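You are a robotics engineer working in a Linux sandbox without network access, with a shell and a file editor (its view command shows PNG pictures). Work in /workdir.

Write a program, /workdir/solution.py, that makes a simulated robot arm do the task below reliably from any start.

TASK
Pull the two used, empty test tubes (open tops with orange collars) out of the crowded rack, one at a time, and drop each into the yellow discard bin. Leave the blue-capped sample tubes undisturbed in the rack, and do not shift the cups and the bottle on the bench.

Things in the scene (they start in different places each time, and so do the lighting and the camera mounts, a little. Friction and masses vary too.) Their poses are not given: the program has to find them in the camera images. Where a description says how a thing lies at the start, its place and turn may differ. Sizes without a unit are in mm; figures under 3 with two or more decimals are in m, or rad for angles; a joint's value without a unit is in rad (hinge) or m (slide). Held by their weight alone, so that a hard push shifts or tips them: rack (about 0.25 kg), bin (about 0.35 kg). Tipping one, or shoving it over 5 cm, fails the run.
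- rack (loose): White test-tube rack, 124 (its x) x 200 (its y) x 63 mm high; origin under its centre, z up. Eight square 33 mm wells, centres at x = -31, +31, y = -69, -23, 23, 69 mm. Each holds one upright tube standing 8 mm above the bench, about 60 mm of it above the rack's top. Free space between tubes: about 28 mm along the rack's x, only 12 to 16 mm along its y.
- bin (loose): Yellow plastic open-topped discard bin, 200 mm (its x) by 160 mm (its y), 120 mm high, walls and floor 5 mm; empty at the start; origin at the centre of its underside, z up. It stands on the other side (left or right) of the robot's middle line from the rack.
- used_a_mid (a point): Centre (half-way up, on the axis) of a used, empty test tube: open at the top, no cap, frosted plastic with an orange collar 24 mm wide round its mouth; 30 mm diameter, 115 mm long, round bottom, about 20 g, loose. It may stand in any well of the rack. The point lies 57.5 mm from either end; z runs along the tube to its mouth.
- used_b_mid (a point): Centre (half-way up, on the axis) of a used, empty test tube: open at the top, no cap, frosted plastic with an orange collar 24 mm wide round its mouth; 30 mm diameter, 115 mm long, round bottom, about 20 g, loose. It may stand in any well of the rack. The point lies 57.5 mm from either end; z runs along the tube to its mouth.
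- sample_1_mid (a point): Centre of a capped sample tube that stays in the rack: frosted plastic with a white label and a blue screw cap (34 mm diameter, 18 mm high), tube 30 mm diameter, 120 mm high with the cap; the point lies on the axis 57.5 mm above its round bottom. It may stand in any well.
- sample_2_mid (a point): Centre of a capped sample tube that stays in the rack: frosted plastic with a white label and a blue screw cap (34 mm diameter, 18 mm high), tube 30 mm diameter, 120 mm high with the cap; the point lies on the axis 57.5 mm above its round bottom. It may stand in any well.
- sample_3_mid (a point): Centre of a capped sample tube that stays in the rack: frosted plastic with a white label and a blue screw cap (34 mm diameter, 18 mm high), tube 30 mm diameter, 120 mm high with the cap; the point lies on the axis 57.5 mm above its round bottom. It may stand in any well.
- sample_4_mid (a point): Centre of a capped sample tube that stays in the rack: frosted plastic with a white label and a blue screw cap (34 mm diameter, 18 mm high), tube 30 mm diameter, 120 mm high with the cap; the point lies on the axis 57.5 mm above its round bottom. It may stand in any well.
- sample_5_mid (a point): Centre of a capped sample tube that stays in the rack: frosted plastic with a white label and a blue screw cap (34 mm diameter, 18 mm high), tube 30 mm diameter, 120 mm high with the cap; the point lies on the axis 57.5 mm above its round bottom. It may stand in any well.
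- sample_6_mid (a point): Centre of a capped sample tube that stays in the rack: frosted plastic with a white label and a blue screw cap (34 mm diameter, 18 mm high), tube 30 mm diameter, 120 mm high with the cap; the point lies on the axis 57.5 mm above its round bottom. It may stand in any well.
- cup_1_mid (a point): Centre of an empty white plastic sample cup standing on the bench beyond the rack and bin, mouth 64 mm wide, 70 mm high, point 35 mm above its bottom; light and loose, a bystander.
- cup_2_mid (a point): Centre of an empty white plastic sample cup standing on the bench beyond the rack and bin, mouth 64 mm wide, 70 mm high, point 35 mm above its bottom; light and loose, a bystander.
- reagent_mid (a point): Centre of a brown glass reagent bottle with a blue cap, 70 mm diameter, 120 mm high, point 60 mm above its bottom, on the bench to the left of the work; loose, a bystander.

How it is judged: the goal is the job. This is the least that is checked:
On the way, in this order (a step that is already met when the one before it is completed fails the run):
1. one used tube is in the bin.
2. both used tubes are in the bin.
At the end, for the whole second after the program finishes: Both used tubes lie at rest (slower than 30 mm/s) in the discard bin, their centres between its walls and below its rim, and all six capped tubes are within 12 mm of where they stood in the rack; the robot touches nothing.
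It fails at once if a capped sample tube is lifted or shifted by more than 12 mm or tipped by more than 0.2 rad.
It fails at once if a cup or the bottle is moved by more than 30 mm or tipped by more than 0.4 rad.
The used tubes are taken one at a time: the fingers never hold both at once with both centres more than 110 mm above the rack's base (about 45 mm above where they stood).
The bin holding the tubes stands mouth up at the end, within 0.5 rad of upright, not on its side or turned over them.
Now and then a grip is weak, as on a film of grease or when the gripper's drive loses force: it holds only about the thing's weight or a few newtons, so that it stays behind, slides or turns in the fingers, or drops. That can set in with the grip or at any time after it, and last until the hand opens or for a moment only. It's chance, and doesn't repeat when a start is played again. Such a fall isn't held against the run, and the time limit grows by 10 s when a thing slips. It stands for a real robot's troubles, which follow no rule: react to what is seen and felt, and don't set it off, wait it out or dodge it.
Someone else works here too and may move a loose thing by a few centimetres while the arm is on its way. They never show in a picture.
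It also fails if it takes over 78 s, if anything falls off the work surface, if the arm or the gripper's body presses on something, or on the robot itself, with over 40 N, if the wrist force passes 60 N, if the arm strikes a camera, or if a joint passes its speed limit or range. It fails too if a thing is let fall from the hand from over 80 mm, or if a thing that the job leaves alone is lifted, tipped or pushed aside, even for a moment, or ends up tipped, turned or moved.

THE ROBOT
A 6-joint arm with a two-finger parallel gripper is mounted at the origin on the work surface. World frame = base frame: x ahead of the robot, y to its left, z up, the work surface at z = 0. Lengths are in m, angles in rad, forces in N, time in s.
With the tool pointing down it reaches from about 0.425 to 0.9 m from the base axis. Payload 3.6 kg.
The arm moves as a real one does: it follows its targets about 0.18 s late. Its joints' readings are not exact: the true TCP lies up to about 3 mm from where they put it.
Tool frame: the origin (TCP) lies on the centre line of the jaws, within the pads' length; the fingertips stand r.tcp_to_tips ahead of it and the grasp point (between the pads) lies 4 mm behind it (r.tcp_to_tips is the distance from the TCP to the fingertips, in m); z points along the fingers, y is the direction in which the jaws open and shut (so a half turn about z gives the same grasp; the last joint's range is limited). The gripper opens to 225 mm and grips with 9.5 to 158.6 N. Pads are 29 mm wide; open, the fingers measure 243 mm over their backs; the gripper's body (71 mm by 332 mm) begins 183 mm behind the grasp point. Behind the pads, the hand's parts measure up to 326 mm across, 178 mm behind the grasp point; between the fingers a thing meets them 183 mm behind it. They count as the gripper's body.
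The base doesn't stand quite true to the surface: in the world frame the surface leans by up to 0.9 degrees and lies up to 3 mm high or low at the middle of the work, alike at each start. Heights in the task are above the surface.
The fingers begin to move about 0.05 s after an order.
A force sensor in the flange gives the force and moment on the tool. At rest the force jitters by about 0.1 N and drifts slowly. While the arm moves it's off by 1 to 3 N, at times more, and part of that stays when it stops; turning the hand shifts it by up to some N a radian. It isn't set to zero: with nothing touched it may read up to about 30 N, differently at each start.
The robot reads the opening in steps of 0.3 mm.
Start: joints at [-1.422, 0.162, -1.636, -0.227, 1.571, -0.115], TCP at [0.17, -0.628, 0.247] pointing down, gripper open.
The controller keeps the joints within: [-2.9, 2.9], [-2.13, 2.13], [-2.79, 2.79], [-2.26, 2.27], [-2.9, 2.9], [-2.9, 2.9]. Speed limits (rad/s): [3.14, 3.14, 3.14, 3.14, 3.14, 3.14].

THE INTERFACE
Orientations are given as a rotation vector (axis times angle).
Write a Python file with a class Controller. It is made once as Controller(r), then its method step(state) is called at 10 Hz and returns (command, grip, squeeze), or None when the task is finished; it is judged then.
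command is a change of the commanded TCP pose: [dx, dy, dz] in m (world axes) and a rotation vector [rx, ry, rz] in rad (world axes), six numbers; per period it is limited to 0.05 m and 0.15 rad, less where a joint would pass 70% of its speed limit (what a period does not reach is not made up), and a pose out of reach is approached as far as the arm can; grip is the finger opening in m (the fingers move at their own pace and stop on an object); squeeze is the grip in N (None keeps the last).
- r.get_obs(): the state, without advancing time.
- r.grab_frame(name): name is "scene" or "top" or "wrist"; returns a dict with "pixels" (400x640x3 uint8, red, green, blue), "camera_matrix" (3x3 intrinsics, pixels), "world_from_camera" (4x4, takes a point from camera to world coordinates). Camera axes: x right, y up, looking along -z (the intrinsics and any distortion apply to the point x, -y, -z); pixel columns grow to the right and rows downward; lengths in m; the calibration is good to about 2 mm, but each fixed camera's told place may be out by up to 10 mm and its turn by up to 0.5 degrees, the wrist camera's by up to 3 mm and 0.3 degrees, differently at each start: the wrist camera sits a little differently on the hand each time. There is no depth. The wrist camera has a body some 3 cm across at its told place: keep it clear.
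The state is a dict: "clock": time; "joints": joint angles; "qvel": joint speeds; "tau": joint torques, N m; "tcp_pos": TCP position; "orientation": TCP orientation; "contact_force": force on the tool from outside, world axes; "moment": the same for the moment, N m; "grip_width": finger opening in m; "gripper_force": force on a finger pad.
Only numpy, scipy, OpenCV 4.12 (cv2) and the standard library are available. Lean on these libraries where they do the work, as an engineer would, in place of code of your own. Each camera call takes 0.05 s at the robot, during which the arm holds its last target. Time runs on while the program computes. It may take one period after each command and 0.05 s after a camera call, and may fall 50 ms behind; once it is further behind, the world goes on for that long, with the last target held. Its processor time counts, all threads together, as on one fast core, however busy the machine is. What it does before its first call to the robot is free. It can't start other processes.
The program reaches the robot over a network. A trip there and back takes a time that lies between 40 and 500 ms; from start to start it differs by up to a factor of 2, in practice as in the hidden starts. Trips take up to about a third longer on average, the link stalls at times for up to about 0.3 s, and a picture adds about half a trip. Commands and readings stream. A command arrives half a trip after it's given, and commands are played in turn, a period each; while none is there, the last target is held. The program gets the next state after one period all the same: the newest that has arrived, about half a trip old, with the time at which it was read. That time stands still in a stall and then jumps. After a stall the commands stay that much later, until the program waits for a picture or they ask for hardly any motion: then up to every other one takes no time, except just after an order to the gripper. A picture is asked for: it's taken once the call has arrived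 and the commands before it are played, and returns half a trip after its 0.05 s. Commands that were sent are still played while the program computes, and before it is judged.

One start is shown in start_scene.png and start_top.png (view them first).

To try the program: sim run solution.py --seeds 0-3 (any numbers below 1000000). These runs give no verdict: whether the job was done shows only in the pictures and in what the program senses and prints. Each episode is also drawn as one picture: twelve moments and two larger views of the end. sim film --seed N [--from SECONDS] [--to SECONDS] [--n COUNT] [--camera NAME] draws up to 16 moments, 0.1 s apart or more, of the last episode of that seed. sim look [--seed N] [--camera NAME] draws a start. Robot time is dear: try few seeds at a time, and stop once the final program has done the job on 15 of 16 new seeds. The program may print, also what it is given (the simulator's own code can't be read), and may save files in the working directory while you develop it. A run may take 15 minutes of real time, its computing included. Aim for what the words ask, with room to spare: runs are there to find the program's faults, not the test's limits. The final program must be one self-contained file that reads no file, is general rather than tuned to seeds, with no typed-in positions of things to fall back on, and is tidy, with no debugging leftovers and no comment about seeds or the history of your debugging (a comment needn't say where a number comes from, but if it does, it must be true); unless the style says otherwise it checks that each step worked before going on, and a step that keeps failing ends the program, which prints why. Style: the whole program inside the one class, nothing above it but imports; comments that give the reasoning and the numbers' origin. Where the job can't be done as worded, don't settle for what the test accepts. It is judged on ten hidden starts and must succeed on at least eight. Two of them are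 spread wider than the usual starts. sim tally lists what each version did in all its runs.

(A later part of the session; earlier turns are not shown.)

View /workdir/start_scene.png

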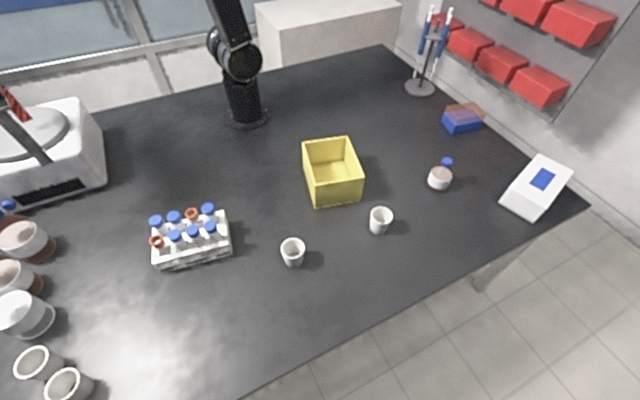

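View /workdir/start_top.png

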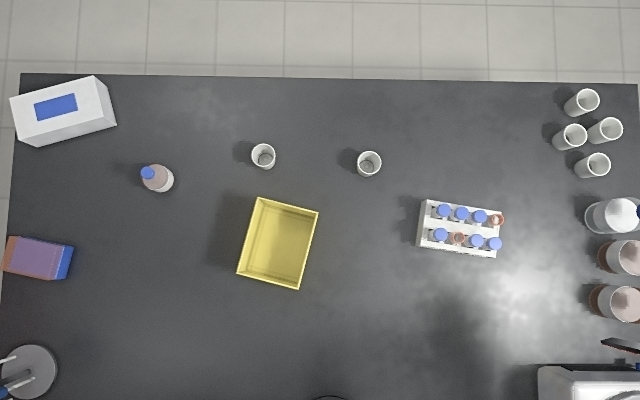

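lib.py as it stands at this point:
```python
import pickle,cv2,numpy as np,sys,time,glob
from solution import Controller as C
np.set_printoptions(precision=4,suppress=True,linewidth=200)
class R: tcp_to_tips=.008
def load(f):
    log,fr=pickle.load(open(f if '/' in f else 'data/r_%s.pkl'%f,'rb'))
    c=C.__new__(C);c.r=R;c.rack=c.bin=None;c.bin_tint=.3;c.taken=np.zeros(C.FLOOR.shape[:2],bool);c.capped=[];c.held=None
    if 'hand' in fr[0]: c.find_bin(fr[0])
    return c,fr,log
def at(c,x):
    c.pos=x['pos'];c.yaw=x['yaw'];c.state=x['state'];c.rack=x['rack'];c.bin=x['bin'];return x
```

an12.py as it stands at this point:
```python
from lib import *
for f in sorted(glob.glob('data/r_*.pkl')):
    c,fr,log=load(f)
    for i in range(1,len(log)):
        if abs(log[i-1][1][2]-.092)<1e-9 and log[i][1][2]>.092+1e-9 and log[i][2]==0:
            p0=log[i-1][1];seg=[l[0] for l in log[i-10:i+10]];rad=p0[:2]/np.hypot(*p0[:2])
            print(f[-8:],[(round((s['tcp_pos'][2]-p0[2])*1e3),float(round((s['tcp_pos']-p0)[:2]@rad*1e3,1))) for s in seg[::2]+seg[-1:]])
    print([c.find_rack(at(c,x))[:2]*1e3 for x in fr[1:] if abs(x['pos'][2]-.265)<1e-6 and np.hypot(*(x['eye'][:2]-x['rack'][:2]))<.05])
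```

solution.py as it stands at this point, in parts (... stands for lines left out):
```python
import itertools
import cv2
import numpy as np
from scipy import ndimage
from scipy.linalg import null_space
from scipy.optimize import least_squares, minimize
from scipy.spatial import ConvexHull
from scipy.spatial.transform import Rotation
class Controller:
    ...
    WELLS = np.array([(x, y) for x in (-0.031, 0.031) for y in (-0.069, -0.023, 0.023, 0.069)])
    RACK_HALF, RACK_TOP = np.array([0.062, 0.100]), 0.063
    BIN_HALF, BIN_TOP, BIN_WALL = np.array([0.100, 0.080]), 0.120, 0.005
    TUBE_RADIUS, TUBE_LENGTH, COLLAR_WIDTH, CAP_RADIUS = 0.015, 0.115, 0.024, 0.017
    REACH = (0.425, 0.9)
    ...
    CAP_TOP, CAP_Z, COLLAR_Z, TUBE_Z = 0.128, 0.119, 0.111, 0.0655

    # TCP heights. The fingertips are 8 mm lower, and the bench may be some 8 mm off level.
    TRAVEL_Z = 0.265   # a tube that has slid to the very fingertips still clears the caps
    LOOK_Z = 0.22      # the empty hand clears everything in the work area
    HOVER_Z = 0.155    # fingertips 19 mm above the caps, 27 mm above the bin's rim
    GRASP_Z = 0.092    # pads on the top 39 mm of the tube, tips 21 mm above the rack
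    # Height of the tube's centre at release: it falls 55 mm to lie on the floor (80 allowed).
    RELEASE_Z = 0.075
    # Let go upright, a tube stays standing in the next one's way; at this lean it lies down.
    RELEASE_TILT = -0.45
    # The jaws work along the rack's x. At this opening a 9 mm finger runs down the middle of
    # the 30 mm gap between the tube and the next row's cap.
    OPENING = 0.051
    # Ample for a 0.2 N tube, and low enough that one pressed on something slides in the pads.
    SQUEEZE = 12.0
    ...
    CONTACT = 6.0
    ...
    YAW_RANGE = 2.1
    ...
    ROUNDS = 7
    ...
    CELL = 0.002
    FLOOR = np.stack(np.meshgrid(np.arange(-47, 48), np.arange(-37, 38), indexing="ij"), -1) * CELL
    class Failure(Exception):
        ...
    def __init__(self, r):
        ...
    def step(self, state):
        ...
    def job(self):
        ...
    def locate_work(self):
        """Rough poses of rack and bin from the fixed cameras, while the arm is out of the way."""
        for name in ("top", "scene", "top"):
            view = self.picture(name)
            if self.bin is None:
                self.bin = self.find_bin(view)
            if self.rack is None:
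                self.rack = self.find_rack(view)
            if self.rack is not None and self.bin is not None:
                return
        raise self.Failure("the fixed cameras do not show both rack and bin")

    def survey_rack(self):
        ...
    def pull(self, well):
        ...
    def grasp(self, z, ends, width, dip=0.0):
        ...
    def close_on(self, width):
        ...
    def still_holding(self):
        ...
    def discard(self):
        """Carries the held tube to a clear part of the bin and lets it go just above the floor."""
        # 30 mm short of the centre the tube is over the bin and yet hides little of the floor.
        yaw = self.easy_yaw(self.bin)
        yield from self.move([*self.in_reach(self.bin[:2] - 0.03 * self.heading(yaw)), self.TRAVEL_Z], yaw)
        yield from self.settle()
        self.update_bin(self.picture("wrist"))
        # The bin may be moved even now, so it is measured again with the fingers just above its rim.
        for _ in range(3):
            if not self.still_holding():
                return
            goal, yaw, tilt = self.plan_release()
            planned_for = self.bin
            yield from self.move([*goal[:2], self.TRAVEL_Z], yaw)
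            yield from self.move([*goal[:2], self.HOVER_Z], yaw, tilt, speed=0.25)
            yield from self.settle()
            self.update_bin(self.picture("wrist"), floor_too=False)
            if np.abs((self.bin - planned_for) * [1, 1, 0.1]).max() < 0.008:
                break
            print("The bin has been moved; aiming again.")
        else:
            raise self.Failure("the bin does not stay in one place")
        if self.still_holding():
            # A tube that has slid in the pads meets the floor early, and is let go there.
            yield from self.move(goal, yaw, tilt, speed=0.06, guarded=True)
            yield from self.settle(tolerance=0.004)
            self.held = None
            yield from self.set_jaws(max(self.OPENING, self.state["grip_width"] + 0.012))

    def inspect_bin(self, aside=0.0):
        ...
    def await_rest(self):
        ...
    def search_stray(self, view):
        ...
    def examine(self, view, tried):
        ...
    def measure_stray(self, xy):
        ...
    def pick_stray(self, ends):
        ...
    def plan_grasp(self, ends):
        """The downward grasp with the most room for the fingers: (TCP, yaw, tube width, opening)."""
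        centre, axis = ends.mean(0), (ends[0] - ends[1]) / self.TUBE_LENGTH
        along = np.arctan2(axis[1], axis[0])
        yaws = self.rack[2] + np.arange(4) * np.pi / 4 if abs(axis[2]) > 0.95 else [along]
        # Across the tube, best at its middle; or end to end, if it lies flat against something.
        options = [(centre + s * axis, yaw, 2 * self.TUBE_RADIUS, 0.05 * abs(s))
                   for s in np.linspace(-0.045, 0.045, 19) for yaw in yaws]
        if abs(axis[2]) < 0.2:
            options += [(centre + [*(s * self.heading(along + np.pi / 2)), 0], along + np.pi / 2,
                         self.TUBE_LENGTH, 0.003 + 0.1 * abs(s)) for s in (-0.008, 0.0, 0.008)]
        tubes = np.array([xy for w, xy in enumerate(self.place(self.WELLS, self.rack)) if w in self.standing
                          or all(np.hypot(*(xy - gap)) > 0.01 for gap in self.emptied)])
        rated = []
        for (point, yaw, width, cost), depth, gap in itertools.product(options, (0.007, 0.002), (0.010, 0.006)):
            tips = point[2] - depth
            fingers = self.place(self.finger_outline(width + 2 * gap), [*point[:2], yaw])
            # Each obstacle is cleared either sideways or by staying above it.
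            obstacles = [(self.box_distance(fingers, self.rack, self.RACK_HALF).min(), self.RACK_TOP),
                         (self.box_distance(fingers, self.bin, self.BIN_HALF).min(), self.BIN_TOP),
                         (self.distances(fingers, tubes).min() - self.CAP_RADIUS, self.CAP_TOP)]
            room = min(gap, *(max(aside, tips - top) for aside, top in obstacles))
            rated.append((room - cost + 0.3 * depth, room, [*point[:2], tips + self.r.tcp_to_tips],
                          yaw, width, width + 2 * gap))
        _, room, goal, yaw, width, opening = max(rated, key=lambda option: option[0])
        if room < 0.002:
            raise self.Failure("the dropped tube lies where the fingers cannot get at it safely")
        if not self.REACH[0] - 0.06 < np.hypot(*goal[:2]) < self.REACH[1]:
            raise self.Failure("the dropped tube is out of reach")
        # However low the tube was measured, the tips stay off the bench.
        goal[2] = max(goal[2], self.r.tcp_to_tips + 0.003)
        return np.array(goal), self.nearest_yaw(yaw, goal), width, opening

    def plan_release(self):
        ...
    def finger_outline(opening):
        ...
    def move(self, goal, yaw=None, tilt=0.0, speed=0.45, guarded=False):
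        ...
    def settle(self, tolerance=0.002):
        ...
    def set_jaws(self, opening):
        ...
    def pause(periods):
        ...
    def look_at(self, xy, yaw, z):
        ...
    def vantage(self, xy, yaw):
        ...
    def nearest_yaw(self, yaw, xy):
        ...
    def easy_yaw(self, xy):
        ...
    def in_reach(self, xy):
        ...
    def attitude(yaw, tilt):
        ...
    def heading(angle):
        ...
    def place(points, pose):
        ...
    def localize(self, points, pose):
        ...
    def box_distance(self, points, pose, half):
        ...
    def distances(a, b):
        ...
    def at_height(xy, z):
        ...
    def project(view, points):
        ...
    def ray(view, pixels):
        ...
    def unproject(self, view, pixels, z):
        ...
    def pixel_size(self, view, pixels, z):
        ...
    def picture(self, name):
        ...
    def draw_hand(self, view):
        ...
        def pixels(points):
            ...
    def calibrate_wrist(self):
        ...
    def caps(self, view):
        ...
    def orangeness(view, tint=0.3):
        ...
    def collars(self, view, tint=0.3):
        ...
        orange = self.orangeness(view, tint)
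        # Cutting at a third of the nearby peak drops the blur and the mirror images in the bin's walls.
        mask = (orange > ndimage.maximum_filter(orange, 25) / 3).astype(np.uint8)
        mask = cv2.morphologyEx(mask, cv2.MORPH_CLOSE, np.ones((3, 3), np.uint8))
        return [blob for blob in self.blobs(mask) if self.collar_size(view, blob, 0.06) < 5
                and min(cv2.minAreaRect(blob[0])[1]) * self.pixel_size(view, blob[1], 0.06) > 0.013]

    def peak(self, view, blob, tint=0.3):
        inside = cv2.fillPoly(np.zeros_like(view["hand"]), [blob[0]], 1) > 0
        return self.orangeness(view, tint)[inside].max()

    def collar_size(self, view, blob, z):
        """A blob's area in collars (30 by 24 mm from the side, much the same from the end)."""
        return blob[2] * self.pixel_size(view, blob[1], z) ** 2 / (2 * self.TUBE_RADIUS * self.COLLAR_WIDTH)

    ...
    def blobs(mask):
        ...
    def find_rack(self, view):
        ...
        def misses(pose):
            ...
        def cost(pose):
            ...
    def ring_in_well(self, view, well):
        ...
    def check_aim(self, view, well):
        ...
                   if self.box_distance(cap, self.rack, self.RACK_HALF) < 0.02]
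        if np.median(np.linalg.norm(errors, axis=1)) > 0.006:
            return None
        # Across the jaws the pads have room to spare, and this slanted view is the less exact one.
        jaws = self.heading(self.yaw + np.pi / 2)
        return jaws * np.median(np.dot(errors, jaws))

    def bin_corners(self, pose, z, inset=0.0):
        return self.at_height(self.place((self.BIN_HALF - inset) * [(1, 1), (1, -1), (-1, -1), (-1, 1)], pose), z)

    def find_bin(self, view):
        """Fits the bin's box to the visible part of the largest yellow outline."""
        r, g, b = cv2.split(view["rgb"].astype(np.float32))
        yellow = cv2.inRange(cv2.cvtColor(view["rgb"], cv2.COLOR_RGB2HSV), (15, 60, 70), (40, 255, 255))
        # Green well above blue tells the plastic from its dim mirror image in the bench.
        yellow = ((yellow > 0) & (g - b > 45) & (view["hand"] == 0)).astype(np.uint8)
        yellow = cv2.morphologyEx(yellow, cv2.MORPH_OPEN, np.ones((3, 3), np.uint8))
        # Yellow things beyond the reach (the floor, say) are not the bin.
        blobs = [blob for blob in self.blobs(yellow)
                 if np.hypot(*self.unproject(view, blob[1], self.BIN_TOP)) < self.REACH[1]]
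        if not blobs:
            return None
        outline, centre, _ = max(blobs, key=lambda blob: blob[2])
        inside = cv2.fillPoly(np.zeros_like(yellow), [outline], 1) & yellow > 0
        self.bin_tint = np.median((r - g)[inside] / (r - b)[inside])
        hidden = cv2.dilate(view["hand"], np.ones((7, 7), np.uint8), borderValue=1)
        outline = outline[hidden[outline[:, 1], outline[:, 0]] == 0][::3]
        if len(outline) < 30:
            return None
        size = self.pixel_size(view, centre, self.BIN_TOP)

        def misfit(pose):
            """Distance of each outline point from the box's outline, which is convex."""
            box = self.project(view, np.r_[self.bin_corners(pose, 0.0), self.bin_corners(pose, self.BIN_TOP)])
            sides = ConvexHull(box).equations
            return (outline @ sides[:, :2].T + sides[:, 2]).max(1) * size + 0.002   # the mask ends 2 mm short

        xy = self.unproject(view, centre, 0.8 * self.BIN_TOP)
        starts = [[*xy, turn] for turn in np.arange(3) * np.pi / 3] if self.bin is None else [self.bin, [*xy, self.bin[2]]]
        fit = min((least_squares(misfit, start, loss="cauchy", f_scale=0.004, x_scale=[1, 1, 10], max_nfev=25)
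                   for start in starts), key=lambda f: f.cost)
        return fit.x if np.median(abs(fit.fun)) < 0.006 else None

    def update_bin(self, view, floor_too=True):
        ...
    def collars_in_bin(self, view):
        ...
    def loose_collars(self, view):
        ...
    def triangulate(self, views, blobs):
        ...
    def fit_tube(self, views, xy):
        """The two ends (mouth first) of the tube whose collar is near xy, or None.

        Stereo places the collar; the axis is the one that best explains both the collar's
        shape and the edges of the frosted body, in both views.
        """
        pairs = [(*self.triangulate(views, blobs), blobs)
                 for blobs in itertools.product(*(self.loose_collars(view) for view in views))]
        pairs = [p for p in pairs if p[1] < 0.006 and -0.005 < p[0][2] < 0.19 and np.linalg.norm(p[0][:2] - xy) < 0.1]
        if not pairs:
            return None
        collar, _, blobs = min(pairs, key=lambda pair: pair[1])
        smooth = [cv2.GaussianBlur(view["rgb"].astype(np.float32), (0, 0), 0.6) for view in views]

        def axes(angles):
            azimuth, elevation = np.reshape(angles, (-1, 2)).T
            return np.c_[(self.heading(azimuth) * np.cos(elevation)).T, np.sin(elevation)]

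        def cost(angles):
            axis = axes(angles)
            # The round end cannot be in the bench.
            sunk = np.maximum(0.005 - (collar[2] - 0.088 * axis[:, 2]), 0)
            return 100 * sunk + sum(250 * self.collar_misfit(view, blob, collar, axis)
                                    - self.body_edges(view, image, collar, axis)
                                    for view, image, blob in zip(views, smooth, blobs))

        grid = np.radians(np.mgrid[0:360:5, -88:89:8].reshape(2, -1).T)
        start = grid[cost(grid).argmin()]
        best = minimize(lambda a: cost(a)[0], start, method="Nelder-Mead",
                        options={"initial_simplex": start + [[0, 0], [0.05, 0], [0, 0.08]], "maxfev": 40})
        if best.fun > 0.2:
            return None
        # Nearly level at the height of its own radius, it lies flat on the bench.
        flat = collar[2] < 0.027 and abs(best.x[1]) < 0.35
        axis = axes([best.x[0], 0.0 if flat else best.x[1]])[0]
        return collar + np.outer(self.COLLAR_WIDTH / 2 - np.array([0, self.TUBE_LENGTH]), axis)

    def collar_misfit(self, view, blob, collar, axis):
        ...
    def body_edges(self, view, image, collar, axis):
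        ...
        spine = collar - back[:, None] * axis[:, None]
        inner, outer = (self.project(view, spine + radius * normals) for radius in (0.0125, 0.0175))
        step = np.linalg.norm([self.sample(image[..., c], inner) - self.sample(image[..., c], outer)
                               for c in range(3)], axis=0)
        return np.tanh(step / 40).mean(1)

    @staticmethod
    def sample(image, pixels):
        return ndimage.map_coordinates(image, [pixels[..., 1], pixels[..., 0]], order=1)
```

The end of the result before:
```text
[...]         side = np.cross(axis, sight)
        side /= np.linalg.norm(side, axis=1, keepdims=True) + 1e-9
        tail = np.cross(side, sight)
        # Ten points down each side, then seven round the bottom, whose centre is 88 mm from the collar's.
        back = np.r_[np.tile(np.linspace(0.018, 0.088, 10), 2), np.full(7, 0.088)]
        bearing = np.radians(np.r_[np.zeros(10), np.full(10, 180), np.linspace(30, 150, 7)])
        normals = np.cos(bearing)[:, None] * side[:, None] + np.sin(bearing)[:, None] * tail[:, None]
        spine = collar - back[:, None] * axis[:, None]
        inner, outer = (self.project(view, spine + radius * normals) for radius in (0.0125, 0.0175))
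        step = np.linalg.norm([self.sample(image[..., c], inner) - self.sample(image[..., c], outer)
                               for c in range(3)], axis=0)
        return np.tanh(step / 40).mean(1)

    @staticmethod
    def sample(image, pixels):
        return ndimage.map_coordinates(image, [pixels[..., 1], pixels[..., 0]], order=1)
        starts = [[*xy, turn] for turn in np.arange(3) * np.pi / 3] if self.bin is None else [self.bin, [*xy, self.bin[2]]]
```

```bash
cd /workdir; python3 - <<'E'
s=open('solution.py').read()
def rep(a,b):
    global s
    assert s.count(a)==1,a
    s=s.replace(a,b)
rep("it falls 55 mm to lie on the floor (80 allowed).\n    RELEASE_Z = 0.075","it falls 50 mm to lie on the floor (80 allowed).\n    RELEASE_Z = 0.070")
rep('''    def bin_corners(self, pose, z, inset=0.0):
        return self.at_height(self.place((self.BIN_HALF - inset) * [''','''    def bin_corners(self, pose, z):
        return self.at_height(self.place(self.BIN_HALF * [''')
rep("inside = cv2.fillPoly(np.zeros_like(yellow), [outline], 1) & yellow > 0","inside = (cv2.fillPoly(np.zeros_like(yellow), [outline], 1) & yellow) > 0")
rep('''        starts = [[*xy, turn] for turn in np.arange(3) * np.pi / 3] if self.bin is None else [self.bin, [*xy, self.bin[2]]]
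''','''        if self.bin is None:
            starts = [[*xy, turn] for turn in np.arange(3) * np.pi / 3]
        else:
            starts = [self.bin, [*xy, self.bin[2]]]   # the same way round, to keep the floor map valid
''')
rep('''    def peak(self, view, blob, tint=0.3):
''','''    def peak(self, view, blob, tint=0.3):
        """The strongest orange within a blob."""
''')
rep('''        if best.fun > 0.2:
''','''        # A true tube comes to about -1: nearly all of the outline found, the collar off by 1 to 2 mm.
        if best.fun > 0.2:
''')
rep('''    def sample(image, pixels):
''','''    def sample(image, pixels):
        """Bilinear values at (column, row) positions; zero outside the picture."""
''')
rep('''            if np.abs((self.bin - planned_for)''','''            # The spot has some 25 mm of room; a turn counts by how far it moves a wall, 0.1 m out.
            if np.abs((self.bin - planned_for)''')
rep('''            rated.append((room - cost + 0.3 * depth''','''            # Tips that reach past the axis hold more surely, which is worth a little room.
            rated.append((room - cost + 0.3 * depth''')
open('solution.py','w').write(s)
E
sed -n 298,440p solution.py
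mkdir -p wr; for s in $(seq 100 139); do p=$(sim look --seed $s --camera wrist | awk '{print $2}'); mv $p wr/$s.png; done
cat > an13.py <<'E'
from lib import *
from scipy.spatial.transform import Rotation
import solution
rng=np.random.default_rng(0);E=[]
for f in glob.glob('data/r_*.pkl')+glob.glob('data/old/r_2[12][09][09]*.pkl'):
    c,fr,log=load(f)
    for x in fr:
        if abs(x['pos'][2]-.155)<1e-6 and np.hypot(*(x['pos'][:2]-x['bin'][:2]))<.08:
            at(c,x);b=c.find_bin(x);e=[]
            for k in range(8):
                c.bin=x['bin']+[*(.05*c.heading(k*np.pi/4)),rng.uniform(-.3,.3)];p=c.find_bin(x)
                e.append(99 if p is None else np.hypot(*(p-b)[:2])*1e3)
            E.append((np.abs((b-x['bin'])*[1,1,.1]).max()*1e3,max(e)))
print(np.array(E).T.round(1))
c,fr,log=load(glob.glob('data/r_*.pkl')[0]);x=fr[1];c.state=log[0][0];c.pos=c.state['tcp_pos'];c.rot=Rotation.from_rotvec(c.state['orientation'])
m=np.mean
o=[]
for f in sorted(glob.glob('wr/*')):
    c.picture=lambda n:dict(x,rgb=cv2.imread(f)[:,:,::-1]);c.camera_shift=np.zeros(3)
    def spy(a,*k):
        if isinstance(a,list) and np.shape(a)==(2,2): o.append(np.r_[m(a,0),a[1]-a[0]]*1e3)
        return m(a,*k)
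    np.mean=spy;c.calibrate_wrist();np.mean=m
o=np.array(o);print(len(o),o.min(0),o.max(0),o.std(0))
E
python3 an13.py
```

```text
    def pick_stray(self, ends):
        """Picks up a tube wherever it has come to lie or stand."""
        goal, yaw, width, opening = self.plan_grasp(ends)
        self.grip = opening
        yield from self.move([*self.in_reach(goal[:2]), self.LOOK_Z], yaw)
        yield from self.set_jaws(opening)
        yield from self.move([*goal[:2], min(goal[2] + 0.05, self.LOOK_Z)], speed=0.2)
        yield from self.settle()
        # The tube may have rolled on: its collar must still be where it was measured.
        view = self.picture("wrist")
        collar = ends[0] + (ends[1] - ends[0]) * self.COLLAR_WIDTH / 2 / self.TUBE_LENGTH
        pixel = self.project(view, collar)
        misses = [np.hypot(*(blob[1] - pixel)) * self.pixel_size(view, pixel, collar[2]) for blob in self.collars(view)]
        if min(misses, default=1.0) < 0.010 or self.sample(view["hand"], pixel[None]).any():
            yield from self.grasp(goal[2], ends, width)
        else:
            print("The dropped tube has moved; looking again.")

    def plan_grasp(self, ends):
        """The downward grasp with the most room for the fingers: (TCP, yaw, tube width, opening)."""
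        centre, axis = ends.mean(0), (ends[0] - ends[1]) / self.TUBE_LENGTH
        along = np.arctan2(axis[1], axis[0])
        yaws = self.rack[2] + np.arange(4) * np.pi / 4 if abs(axis[2]) > 0.95 else [along]
        # Across the tube, best at its middle; or end to end, if it lies flat against something.
        options = [(centre + s * axis, yaw, 2 * self.TUBE_RADIUS, 0.05 * abs(s))
                   for s in np.linspace(-0.045, 0.045, 19) for yaw in yaws]
        if abs(axis[2]) < 0.2:
            options += [(centre + [*(s * self.heading(along + np.pi / 2)), 0], along + np.pi / 2,
                         self.TUBE_LENGTH, 0.003 + 0.1 * abs(s)) for s in (-0.008, 0.0, 0.008)]
        tubes = np.array([xy for w, xy in enumerate(self.place(self.WELLS, self.rack)) if w in self.standing
                          or all(np.hypot(*(xy - gap)) > 0.01 for gap in self.emptied)])
        rated = []
        for (point, yaw, width, cost), depth, gap in itertools.product(options, (0.007, 0.002), (0.010, 0.006)):
            tips = point[2] - depth
            fingers = self.place(self.finger_outline(width + 2 * gap), [*point[:2], yaw])
            # Each obstacle is cleared either sideways or by staying above it.
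            obstacles = [(self.box_distance(fingers, self.rack, self.RACK_HALF).min(), self.RACK_TOP),
                         (self.box_distance(fingers, self.bin, self.BIN_HALF).min(), self.BIN_TOP),
                         (self.distances(fingers, tubes).min() - self.CAP_RADIUS, self.CAP_TOP)]
            room = min(gap, *(max(aside, tips - top) for aside, top in obstacles))
            # Tips that reach past the axis hold more surely, which is worth a little room.
            rated.append((room - cost + 0.3 * depth, room, [*point[:2], tips + self.r.tcp_to_tips],
                          yaw, width, width + 2 * gap))
        _, room, goal, yaw, width, opening = max(rated, key=lambda option: option[0])
        if room < 0.002:
            raise self.Failure("the dropped tube lies where the fingers cannot get at it safely")
        if not self.REACH[0] - 0.06 < np.hypot(*goal[:2]) < self.REACH[1]:
            raise self.Failure("the dropped tube is out of reach")
        # However low the tube was measured, the tips stay off the bench.
        goal[2] = max(goal[2], self.r.tcp_to_tips + 0.003)
        return np.array(goal), self.nearest_yaw(yaw, goal), width, opening

    def plan_release(self):
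        """Where in the bin tube and fingers have the most room: (TCP, yaw, tilt)."""
        upright = abs(self.held[0, 2] - self.held[1, 2]) > 0.9 * self.TUBE_LENGTH
        tilt = self.RELEASE_TILT if upright else 0.0
        ends = self.attitude(0.0, tilt).apply(self.held)
        # Seen from above, relative to the TCP: the tube, the stretch it will topple into, and
        # the fingers from their tips to the height of the rim.
        tube = np.linspace(*ends[:, :2], 7)
        fingers = self.finger_outline(max(self.OPENING, self.state["grip_width"] + 0.012))
        if upright:
            tube = np.r_[tube, [[-0.04, 0.0]]]
            fingers = np.r_[fingers, fingers + [0.045 * np.tan(tilt), 0.0]]
        free = np.pad(~self.taken, 1)
        if self.binned == 0:
            free[-35:] = False   # one end is kept for the second tube
        room = (ndimage.distance_transform_edt(free) - ndimage.distance_transform_edt(~free)) * self.CELL
        spots = self.FLOOR[::2, ::2].reshape(-1, 2)
        places = self.place(spots, self.bin)
        rated = []
        for turn in np.arange(12) * np.pi / 12:
            yaw = self.nearest_yaw(self.yaw + turn, self.bin)
            points = spots[:, None] + self.place(np.r_[tube, fingers], [0, 0, yaw - self.bin[2]])
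            cells = np.moveaxis((points - self.FLOOR[0, 0]) / self.CELL + 1, -1, 0)
            margins = ndimage.map_coordinates(room, cells, order=0, mode="nearest")
            margins[:, :len(tube)] -= self.TUBE_RADIUS
            margins[:, len(tube):] += self.TUBE_RADIUS   # the fingers stay above a lying tube
            to_wall = (self.BIN_HALF - self.BIN_WALL - abs(points)).min((1, 2))
            # Tilting swings the wrist, some 0.45 m up the tool; it too should stay within reach.
            radii = np.linalg.norm([places, places + 0.45 * np.sin(tilt) * self.heading(yaw)], axis=2)
            strain = abs(radii - np.clip(radii, self.REACH[0], self.REACH[1] - 0.05)).sum(0)
            # Room comes first; a radian of turning costs time and counts as 6 mm of it.
            score = np.minimum(margins.min(1), to_wall) + 0.3 * to_wall - 0.5 * strain - 0.006 * abs(yaw - self.yaw)
            rated.append((score.max(), places[score.argmax()], yaw))
        _, xy, yaw = max(rated, key=lambda option: option[0])
        return [*xy, self.RELEASE_Z - ends[:, 2].mean()], yaw, tilt

    @staticmethod
    def finger_outline(opening):
        """Points round both fingers (29 by 9 mm each) seen from above, about the TCP."""
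        return np.array([(x, side * (opening / 2 + y)) for x in np.linspace(-0.0145, 0.0145, 5)
                         for y in (0.0, 0.009) for side in (-1, 1)])

    # ------------------------------------------------------------------ motion

    def move(self, goal, yaw=None, tilt=0.0, speed=0.45, guarded=False):
        """Moves on a cosine speed profile. Returns False if a guarded move met something.

        The path is straight in radius, azimuth and height, so it never cuts inside the reach.
        The peaks (0.45 m/s, 1.3 rad/s) stay below the limits per period.
        """
        start, end = (np.array([np.hypot(p[0], p[1]), np.arctan2(p[1], p[0]), p[2], a, b]) for p, a, b in
                      ((self.pos, self.yaw, self.tilt), (goal, self.yaw if yaw is None else yaw, tilt)))
        span = end - start
        length = np.linalg.norm(span[:3] * [1, max(start[0], end[0]), 1])
        # Tilting towards the base turns the fourth joint up to three times as far as the tool.
        turn = np.hypot(max(abs(span[3]), abs(span[3] - span[1])), 2.7 * span[4])
        # The root term holds the acceleration of short moves to 1.4 m/s^2.
        seconds = np.pi / 2 * max(length / speed, turn / 1.3, np.sqrt(length / 0.7))
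        force = np.array(self.state["contact_force"])
        shares = (1 - np.cos(np.linspace(0, np.pi, int(seconds * 10) + 2)[1:])) / 2
        # A guard stays on for three more periods, as the arm and its readings lag behind.
        for share in np.r_[shares, np.ones(3 if guarded else 0)]:
            if guarded and np.linalg.norm(self.state["contact_force"] - force) > self.CONTACT:
                return False
            radius, azimuth, z, self.yaw, self.tilt = start + share * span
            pos, rot = np.array([*(radius * self.heading(azimuth)), z]), self.attitude(self.yaw, self.tilt)
            command = np.r_[pos - self.pos, (rot * self.rot.inv()).as_rotvec()]
            self.pos, self.rot = pos, rot
            yield command
        return True

    def settle(self, tolerance=0.002):
        """Waits until the readings, which come late, show the arm at rest on its target."""
        resting = 0
        for _ in range(60):
            before = self.state["clock"]
            yield from self.pause(1)
            shift = self.pos - self.state["tcp_pos"]
            turn = (self.rot * Rotation.from_rotvec(self.state["orientation"]).inv()).as_rotvec()
            if np.abs(self.state["qvel"]).max() > 0.015:
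                resting = 0
            elif np.linalg.norm(shift) < tolerance and np.linalg.norm(turn) < 0.01:
                return
            elif self.state["clock"] > before:
                resting += 1
            # A second at rest is more than the link's delay: the controller has cut some motion
            # at a joint's speed limit, and does not make that up by itself.
            if resting == 10 and np.linalg.norm(shift) < 0.03:
                resting = 0
                for _ in range(5):
                    yield np.r_[shift, turn] / 5
[[ 1.2  0.7  1.7  2.5  1.3  1.4  2.4  1.1  1.7  1.8  1.6  0.9  2.   1.6  0.5  0.9  1.6  2.   0.7  2.   1.5]
 [ 0.   0.   0.   0.   0.   0.   0.   0.   0.   0.   0.   0.   0.   0.   0.   0.  99.   0.   0.   0.   0. ]]
40 [-3.2997 -2.3514  2.921  -2.3819] [4.8047 4.66   6.5251 1.3503] [1.542  1.7002 0.9721 0.9779]
```

```bash
cd /workdir; sed -i 's/max_nfev=25/max_nfev=40/' solution.py; awk 'length>120' solution.py; sim run solution.py --seeds 200-203; sim run solution.py --seeds 204-207
```

```text
seed 200: ran (42.39 s)
  peaks (forces smoothed over 0.04 s; joint_speed as a share of its limit): {'wrist_N': 4.08, 'joint_speed': 0.3}
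  printed:
    Done: both used tubes are at rest in the bin.
seed 201: ran (43.29 s)
  peaks (forces smoothed over 0.04 s; joint_speed as a share of its limit): {'wrist_N': 4.86, 'joint_speed': 0.32}
  printed:
    Done: both used tubes are at rest in the bin.
seed 202: ran (40.48 s)
  peaks (forces smoothed over 0.04 s; joint_speed as a share of its limit): {'wrist_N': 5.44, 'joint_speed': 0.28}
  printed:
    Done: both used tubes are at rest in the bin.
seed 203: ran (45.67 s)
  peaks (forces smoothed over 0.04 s; joint_speed as a share of its limit): {'wrist_N': 4.83, 'joint_speed': 0.3}; upsets: ['bin was moved 23 mm at 14.6 s']
  printed:
    The bin has been moved; aiming again.
    Done: both used tubes are at rest in the bin.
seed 200 drawn, picture: /workdir/pics/film_34_200.png
seed 201 drawn, picture: /workdir/pics/film_34_201.png
seed 202 drawn, picture: /workdir/pics/film_34_202.png
seed 203 drawn, picture: /workdir/pics/film_34_203.png
4 run
seed 204: ran (45.08 s)
  peaks (forces smoothed over 0.04 s; joint_speed as a share of its limit): {'wrist_N': 4.51, 'joint_speed': 0.45}
  printed:
    Done: both used tubes are at rest in the bin.
seed 205: ran (47.83 s)
  peaks (forces smoothed over 0.04 s; joint_speed as a share of its limit): {'wrist_N': 4.2, 'joint_speed': 0.26}; upsets: ['bin was moved 21 mm at 14.8 s']
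  printed:
    The bin has been moved; aiming again.
    Done: both used tubes are at rest in the bin.
seed 206: ran (47.53 s)
  peaks (forces smoothed over 0.04 s; joint_speed as a share of its limit): {'wrist_N': 3.76, 'joint_speed': 0.41}; upsets: ['bin was moved 22 mm at 14.1 s']
  printed:
    The bin has been moved; aiming again.
    Done: both used tubes are at rest in the bin.
seed 207: ran (43.32 s)
  peaks (forces smoothed over 0.04 s; joint_speed as a share of its limit): {'wrist_N': 4.7, 'joint_speed': 0.44}; upsets: ['bin was moved 16 mm at 2.8 s']
  printed:
    Done: both used tubes are at rest in the bin.
seed 204 drawn, picture: /workdir/pics/film_38_204.png
seed 205 drawn, picture: /workdir/pics/film_38_205.png
seed 206 drawn, picture: /workdir/pics/film_38_206.png
seed 207 drawn, picture: /workdir/pics/film_38_207.png
4 run
```

```bash
cd /workdir; sim run solution.py --seeds 208-211; sim run solution.py --seeds 212-215; python3 -c "
import cv2,glob,numpy as np
for k,rng in enumerate((range(200,208),range(208,216))):
    o=[]
    for s in rng:
        im=cv2.imread(glob.glob('pics/film_*_%d.png'%s)[0])
        t=np.hstack([im[0:225,0:300],im[450:675,900:1200]]).transpose(1,0,2).reshape(2,300,225,3).transpose(0,2,1,3).reshape(450,300,3)[:400]
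        a=np.hstack([t,im[690:1090,170:470],im[690:1090,700:1120]]);cv2.putText(a,str(s),(310,20),0,.6,(0,255,0),2);o.append(a)
    cv2.imwrite('end%d.png'%k,np.vstack([np.hstack(o[i:i+2]) for i in range(0,8,2)]))
"
```

View /workdir/end0.png

View /workdir/end1.png

```text
seed 208: ran (42.72 s)
  peaks (forces smoothed over 0.04 s; joint_speed as a share of its limit): {'wrist_N': 3.94, 'joint_speed': 0.26}
  printed:
    Done: both used tubes are at rest in the bin.
seed 209: ran (42.53 s)
  peaks (forces smoothed over 0.04 s; joint_speed as a share of its limit): {'wrist_N': 4.08, 'joint_speed': 0.36}
  printed:
    Done: both used tubes are at rest in the bin.
seed 210: ran (42.9 s)
  peaks (forces smoothed over 0.04 s; joint_speed as a share of its limit): {'wrist_N': 3.99, 'joint_speed': 0.4}; upsets: ['bin was moved 23 mm at 12.8 s']
  printed:
    The bin has been moved; aiming again.
    Done: both used tubes are at rest in the bin.
seed 211: ran (45.35 s)
  peaks (forces smoothed over 0.04 s; joint_speed as a share of its limit): {'wrist_N': 5.46, 'joint_speed': 0.29}; upsets: ['bin was moved 22 mm at 14.4 s']
  printed:
    The bin has been moved; aiming again.
    Done: both used tubes are at rest in the bin.
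seed 208 drawn, picture: /workdir/pics/film_42_208.png
seed 209 drawn, picture: /workdir/pics/film_42_209.png
seed 210 drawn, picture: /workdir/pics/film_42_210.png
seed 211 drawn, picture: /workdir/pics/film_42_211.png
4 run
seed 212: ran (40.68 s)
  peaks (forces smoothed over 0.04 s; joint_speed as a share of its limit): {'wrist_N': 3.63, 'joint_speed': 0.27}
  printed:
    Done: both used tubes are at rest in the bin.
seed 213: ran (43.53 s)
  peaks (forces smoothed over 0.04 s; joint_speed as a share of its limit): {'wrist_N': 3.62, 'joint_speed': 0.27}
  printed:
    Done: both used tubes are at rest in the bin.
seed 214: ran (47.2 s)
  peaks (forces smoothed over 0.04 s; joint_speed as a share of its limit): {'wrist_N': 4.52, 'joint_speed': 0.48}; upsets: ['bin was moved 24 mm at 14.2 s']
  printed:
    The bin has been moved; aiming again.
    Done: both used tubes are at rest in the bin.
seed 215: ran (41.06 s)
  peaks (forces smoothed over 0.04 s; joint_speed as a share of its limit): {'wrist_N': 4.54, 'joint_speed': 0.44}; upsets: ['bin was moved 25 mm at 2.4 s']
  printed:
    Done: both used tubes are at rest in the bin.
seed 212 drawn, picture: /workdir/pics/film_46_212.png
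seed 213 drawn, picture: /workdir/pics/film_46_213.png
seed 214 drawn, picture: /workdir/pics/film_46_214.png
seed 215 drawn, picture: /workdir/pics/film_46_215.png
4 run
```

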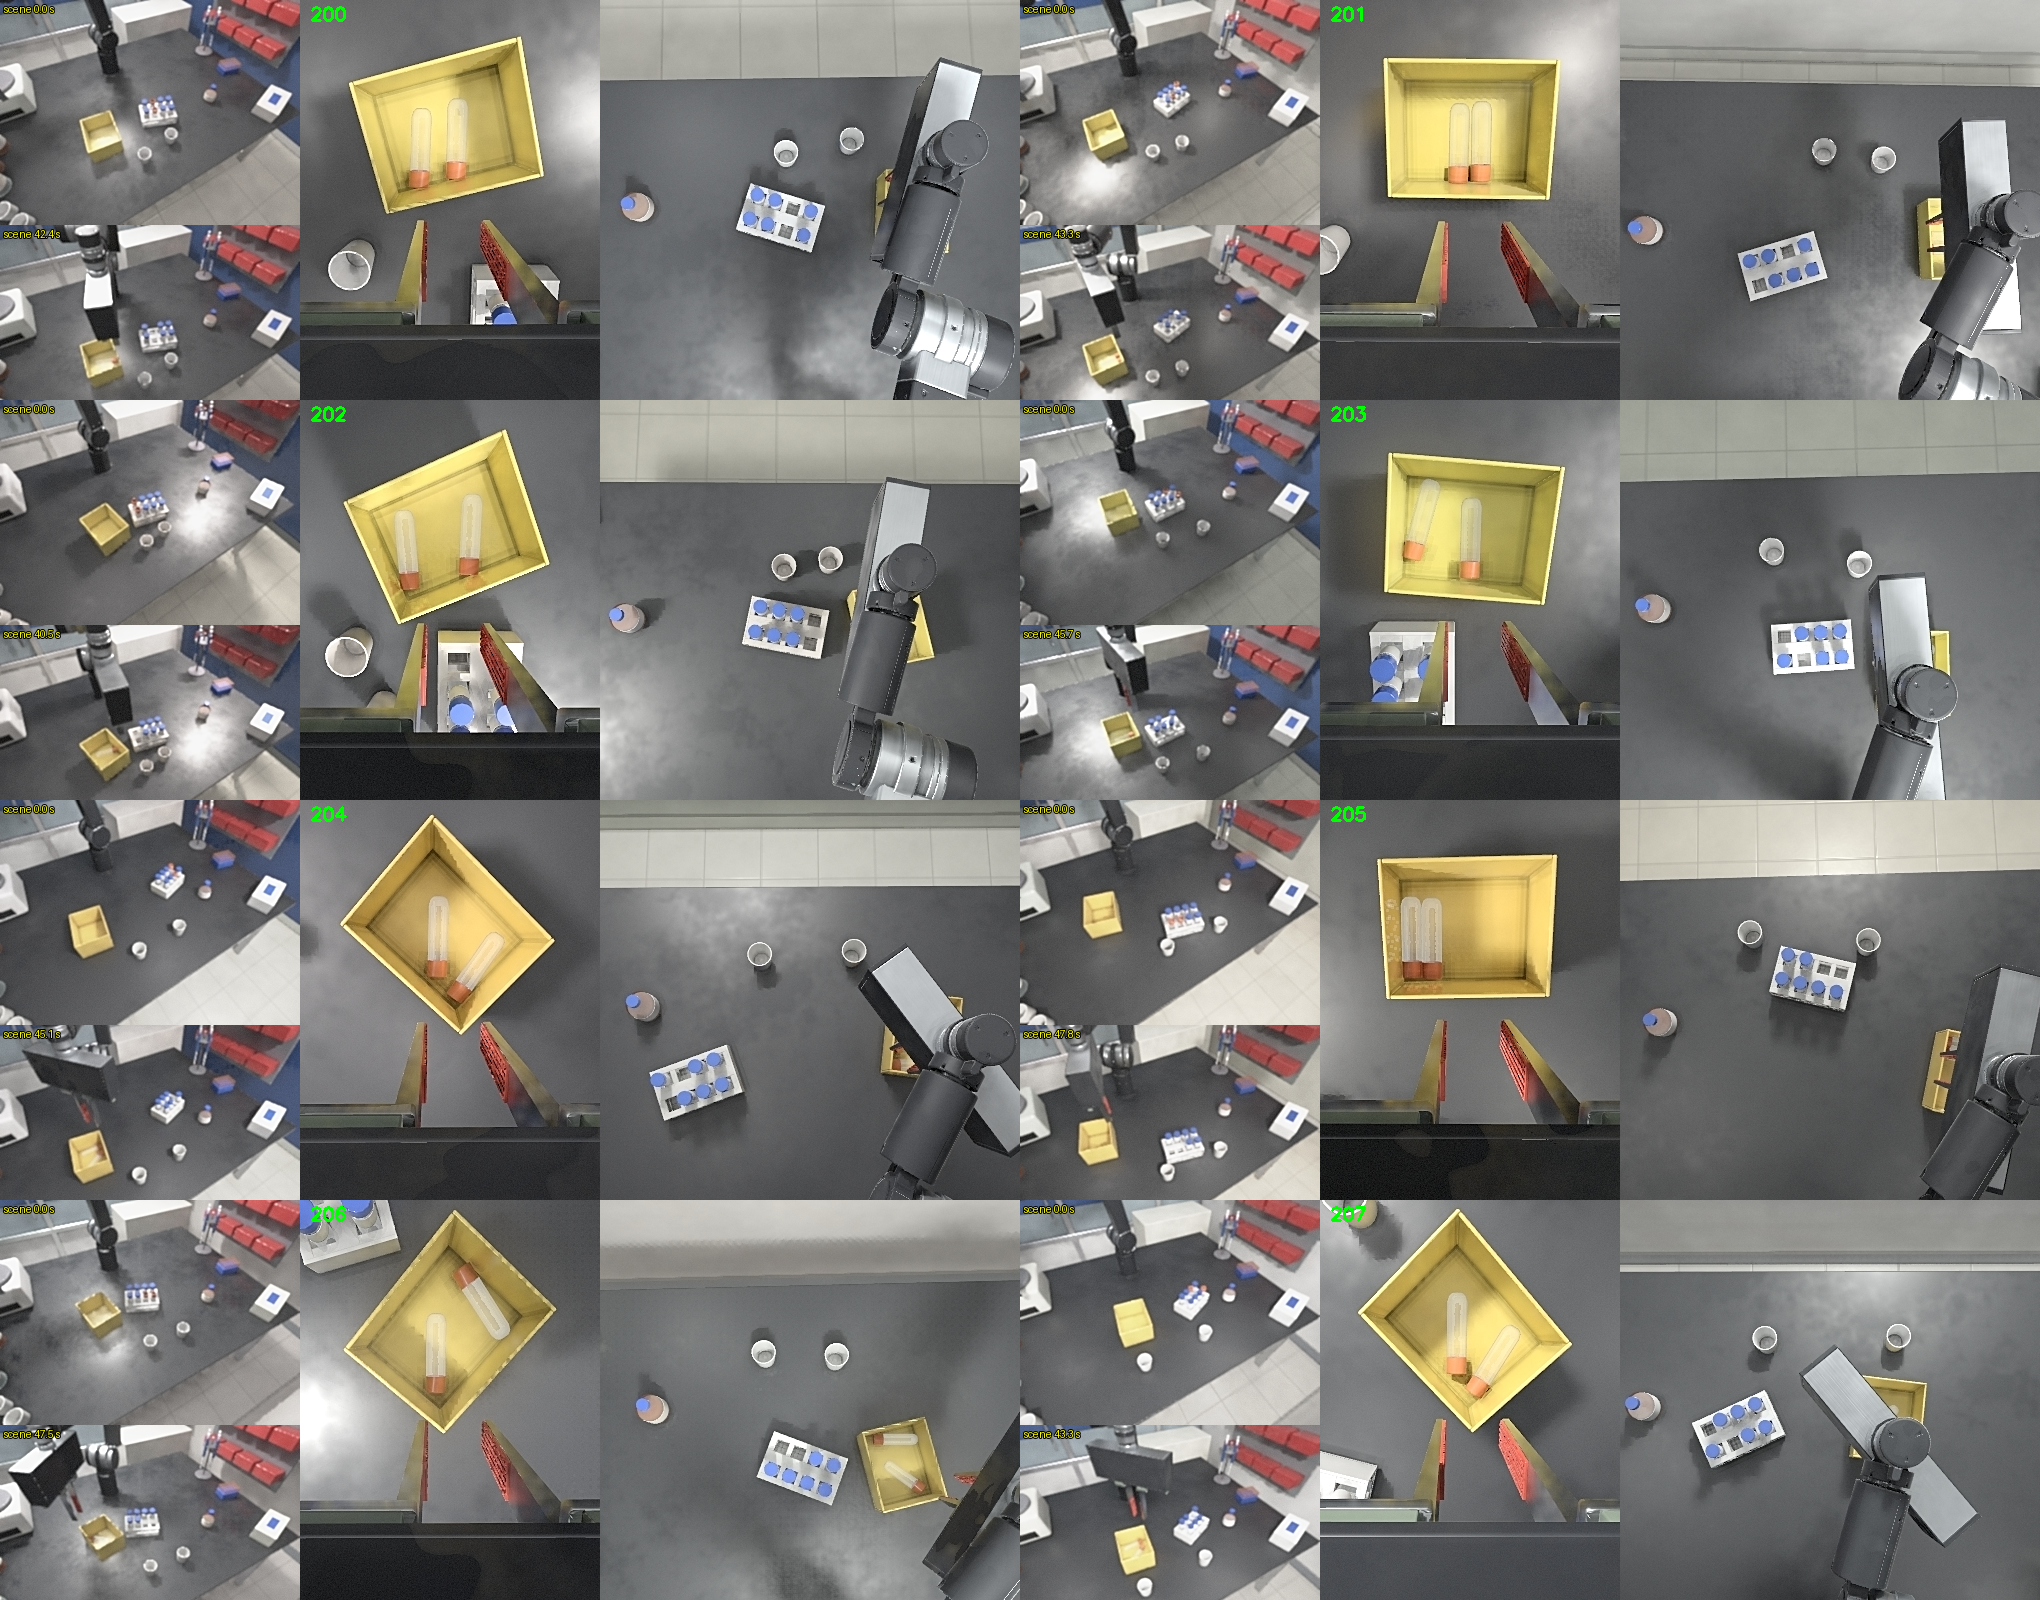

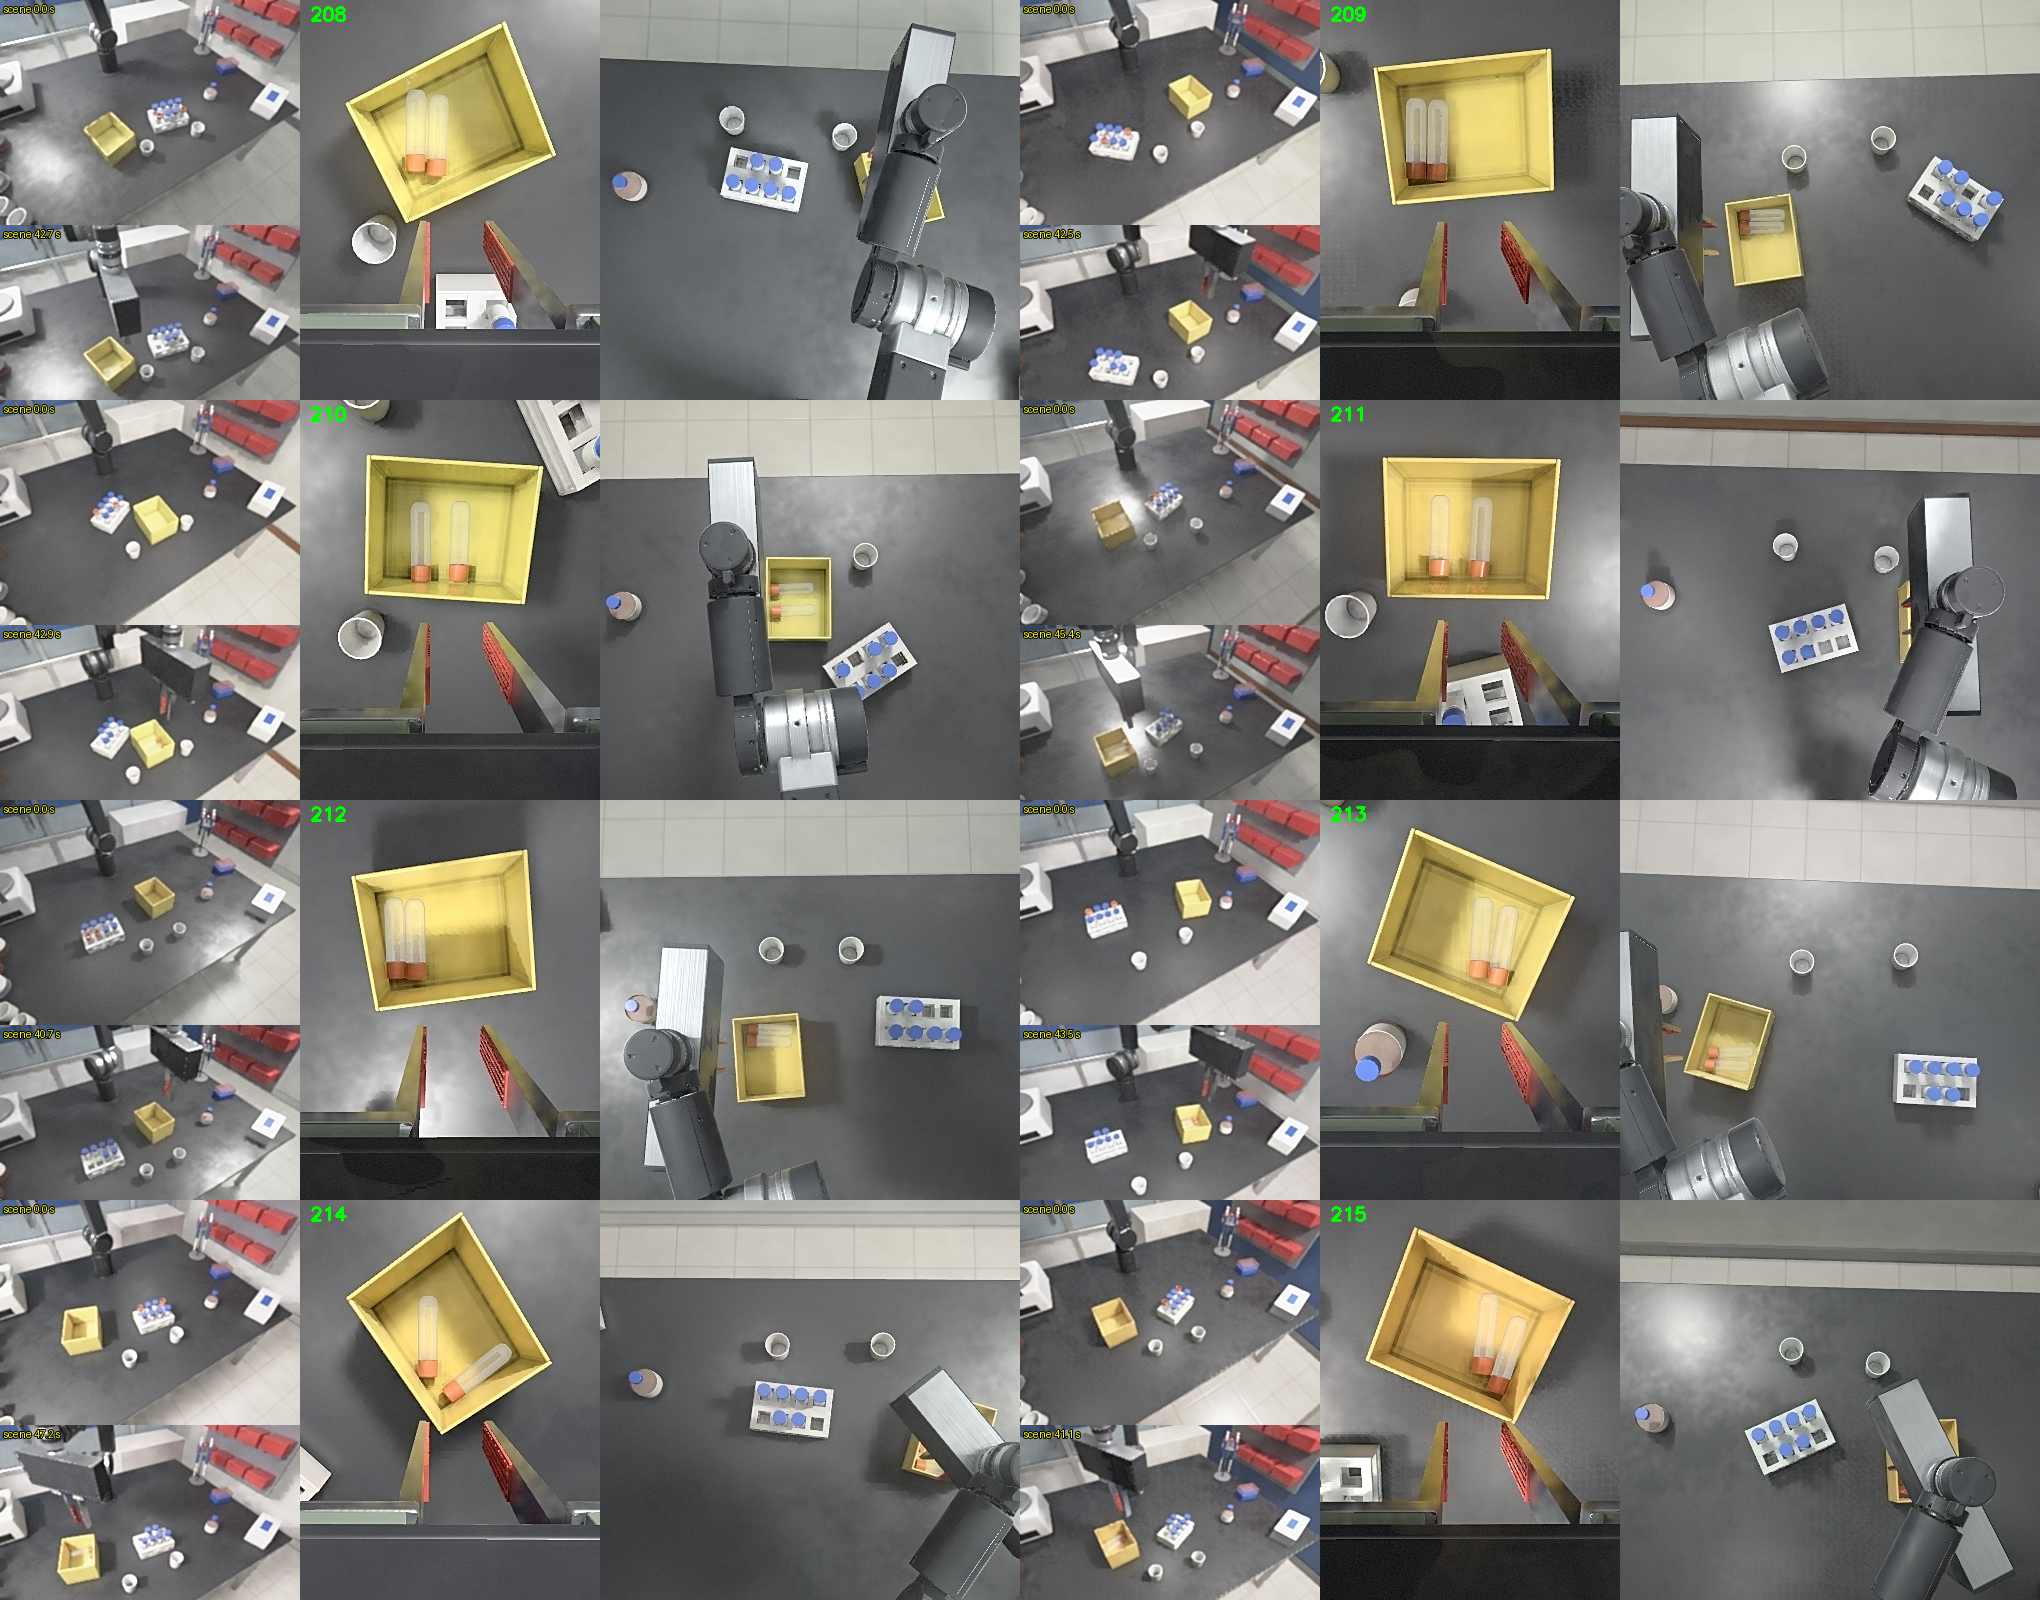

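```bash
cd /workdir; sim tally; grep -n -i -E 'seed|pickle|open\(|debug' solution.py; wc -l solution.py
```

```text
version 1, probe0.py: 2 runs, on seeds 0-1; peak wrist force 0 N, highest fall 0 mm, largest shift of a thing to be left alone 0 mm
version 2, probe1.py: 2 runs, on seeds 0-1; peak wrist force 5 N, highest fall 0 mm, largest shift of a thing to be left alone 0 mm
version 3, dev.py: 4 runs, on seeds 0-3; peak wrist force 13 N, highest fall 22 mm, largest shift of a thing to be left alone 5 mm
version 4, dev.py: 4 runs, on seeds 4-7; peak wrist force 5 N, highest fall 11 mm, largest shift of a thing to be left alone 8 mm
version 5, devdrop.py: 4 runs, on seeds 6-9; peak wrist force 6 N, highest fall 136 mm, largest shift of a thing to be left alone 8 mm
version 6, dev.py: 4 runs, on seeds 115,145,147,155; peak wrist force 6 N, highest fall 11 mm, largest shift of a thing to be left alone 7 mm
version 7, devdrop.py: 4 runs, on seeds 10-13; peak wrist force 6 N, highest fall 661 mm, largest shift of a thing to be left alone 7 mm
version 8, devslide.py: 2 runs, on seeds 1,14; peak wrist force 7 N, highest fall 143 mm, largest shift of a thing to be left alone 4 mm
version 9, devdrop.py: 4 runs, on seeds 12-13,15-16; peak wrist force 6 N, highest fall 88 mm, largest shift of a thing to be left alone 1 mm
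version 10, solution.py as it stands: 16 runs, on seeds 200-215; peak wrist force 6 N, highest fall 7 mm, largest shift of a thing to be left alone 0 mm
856 solution.py
```

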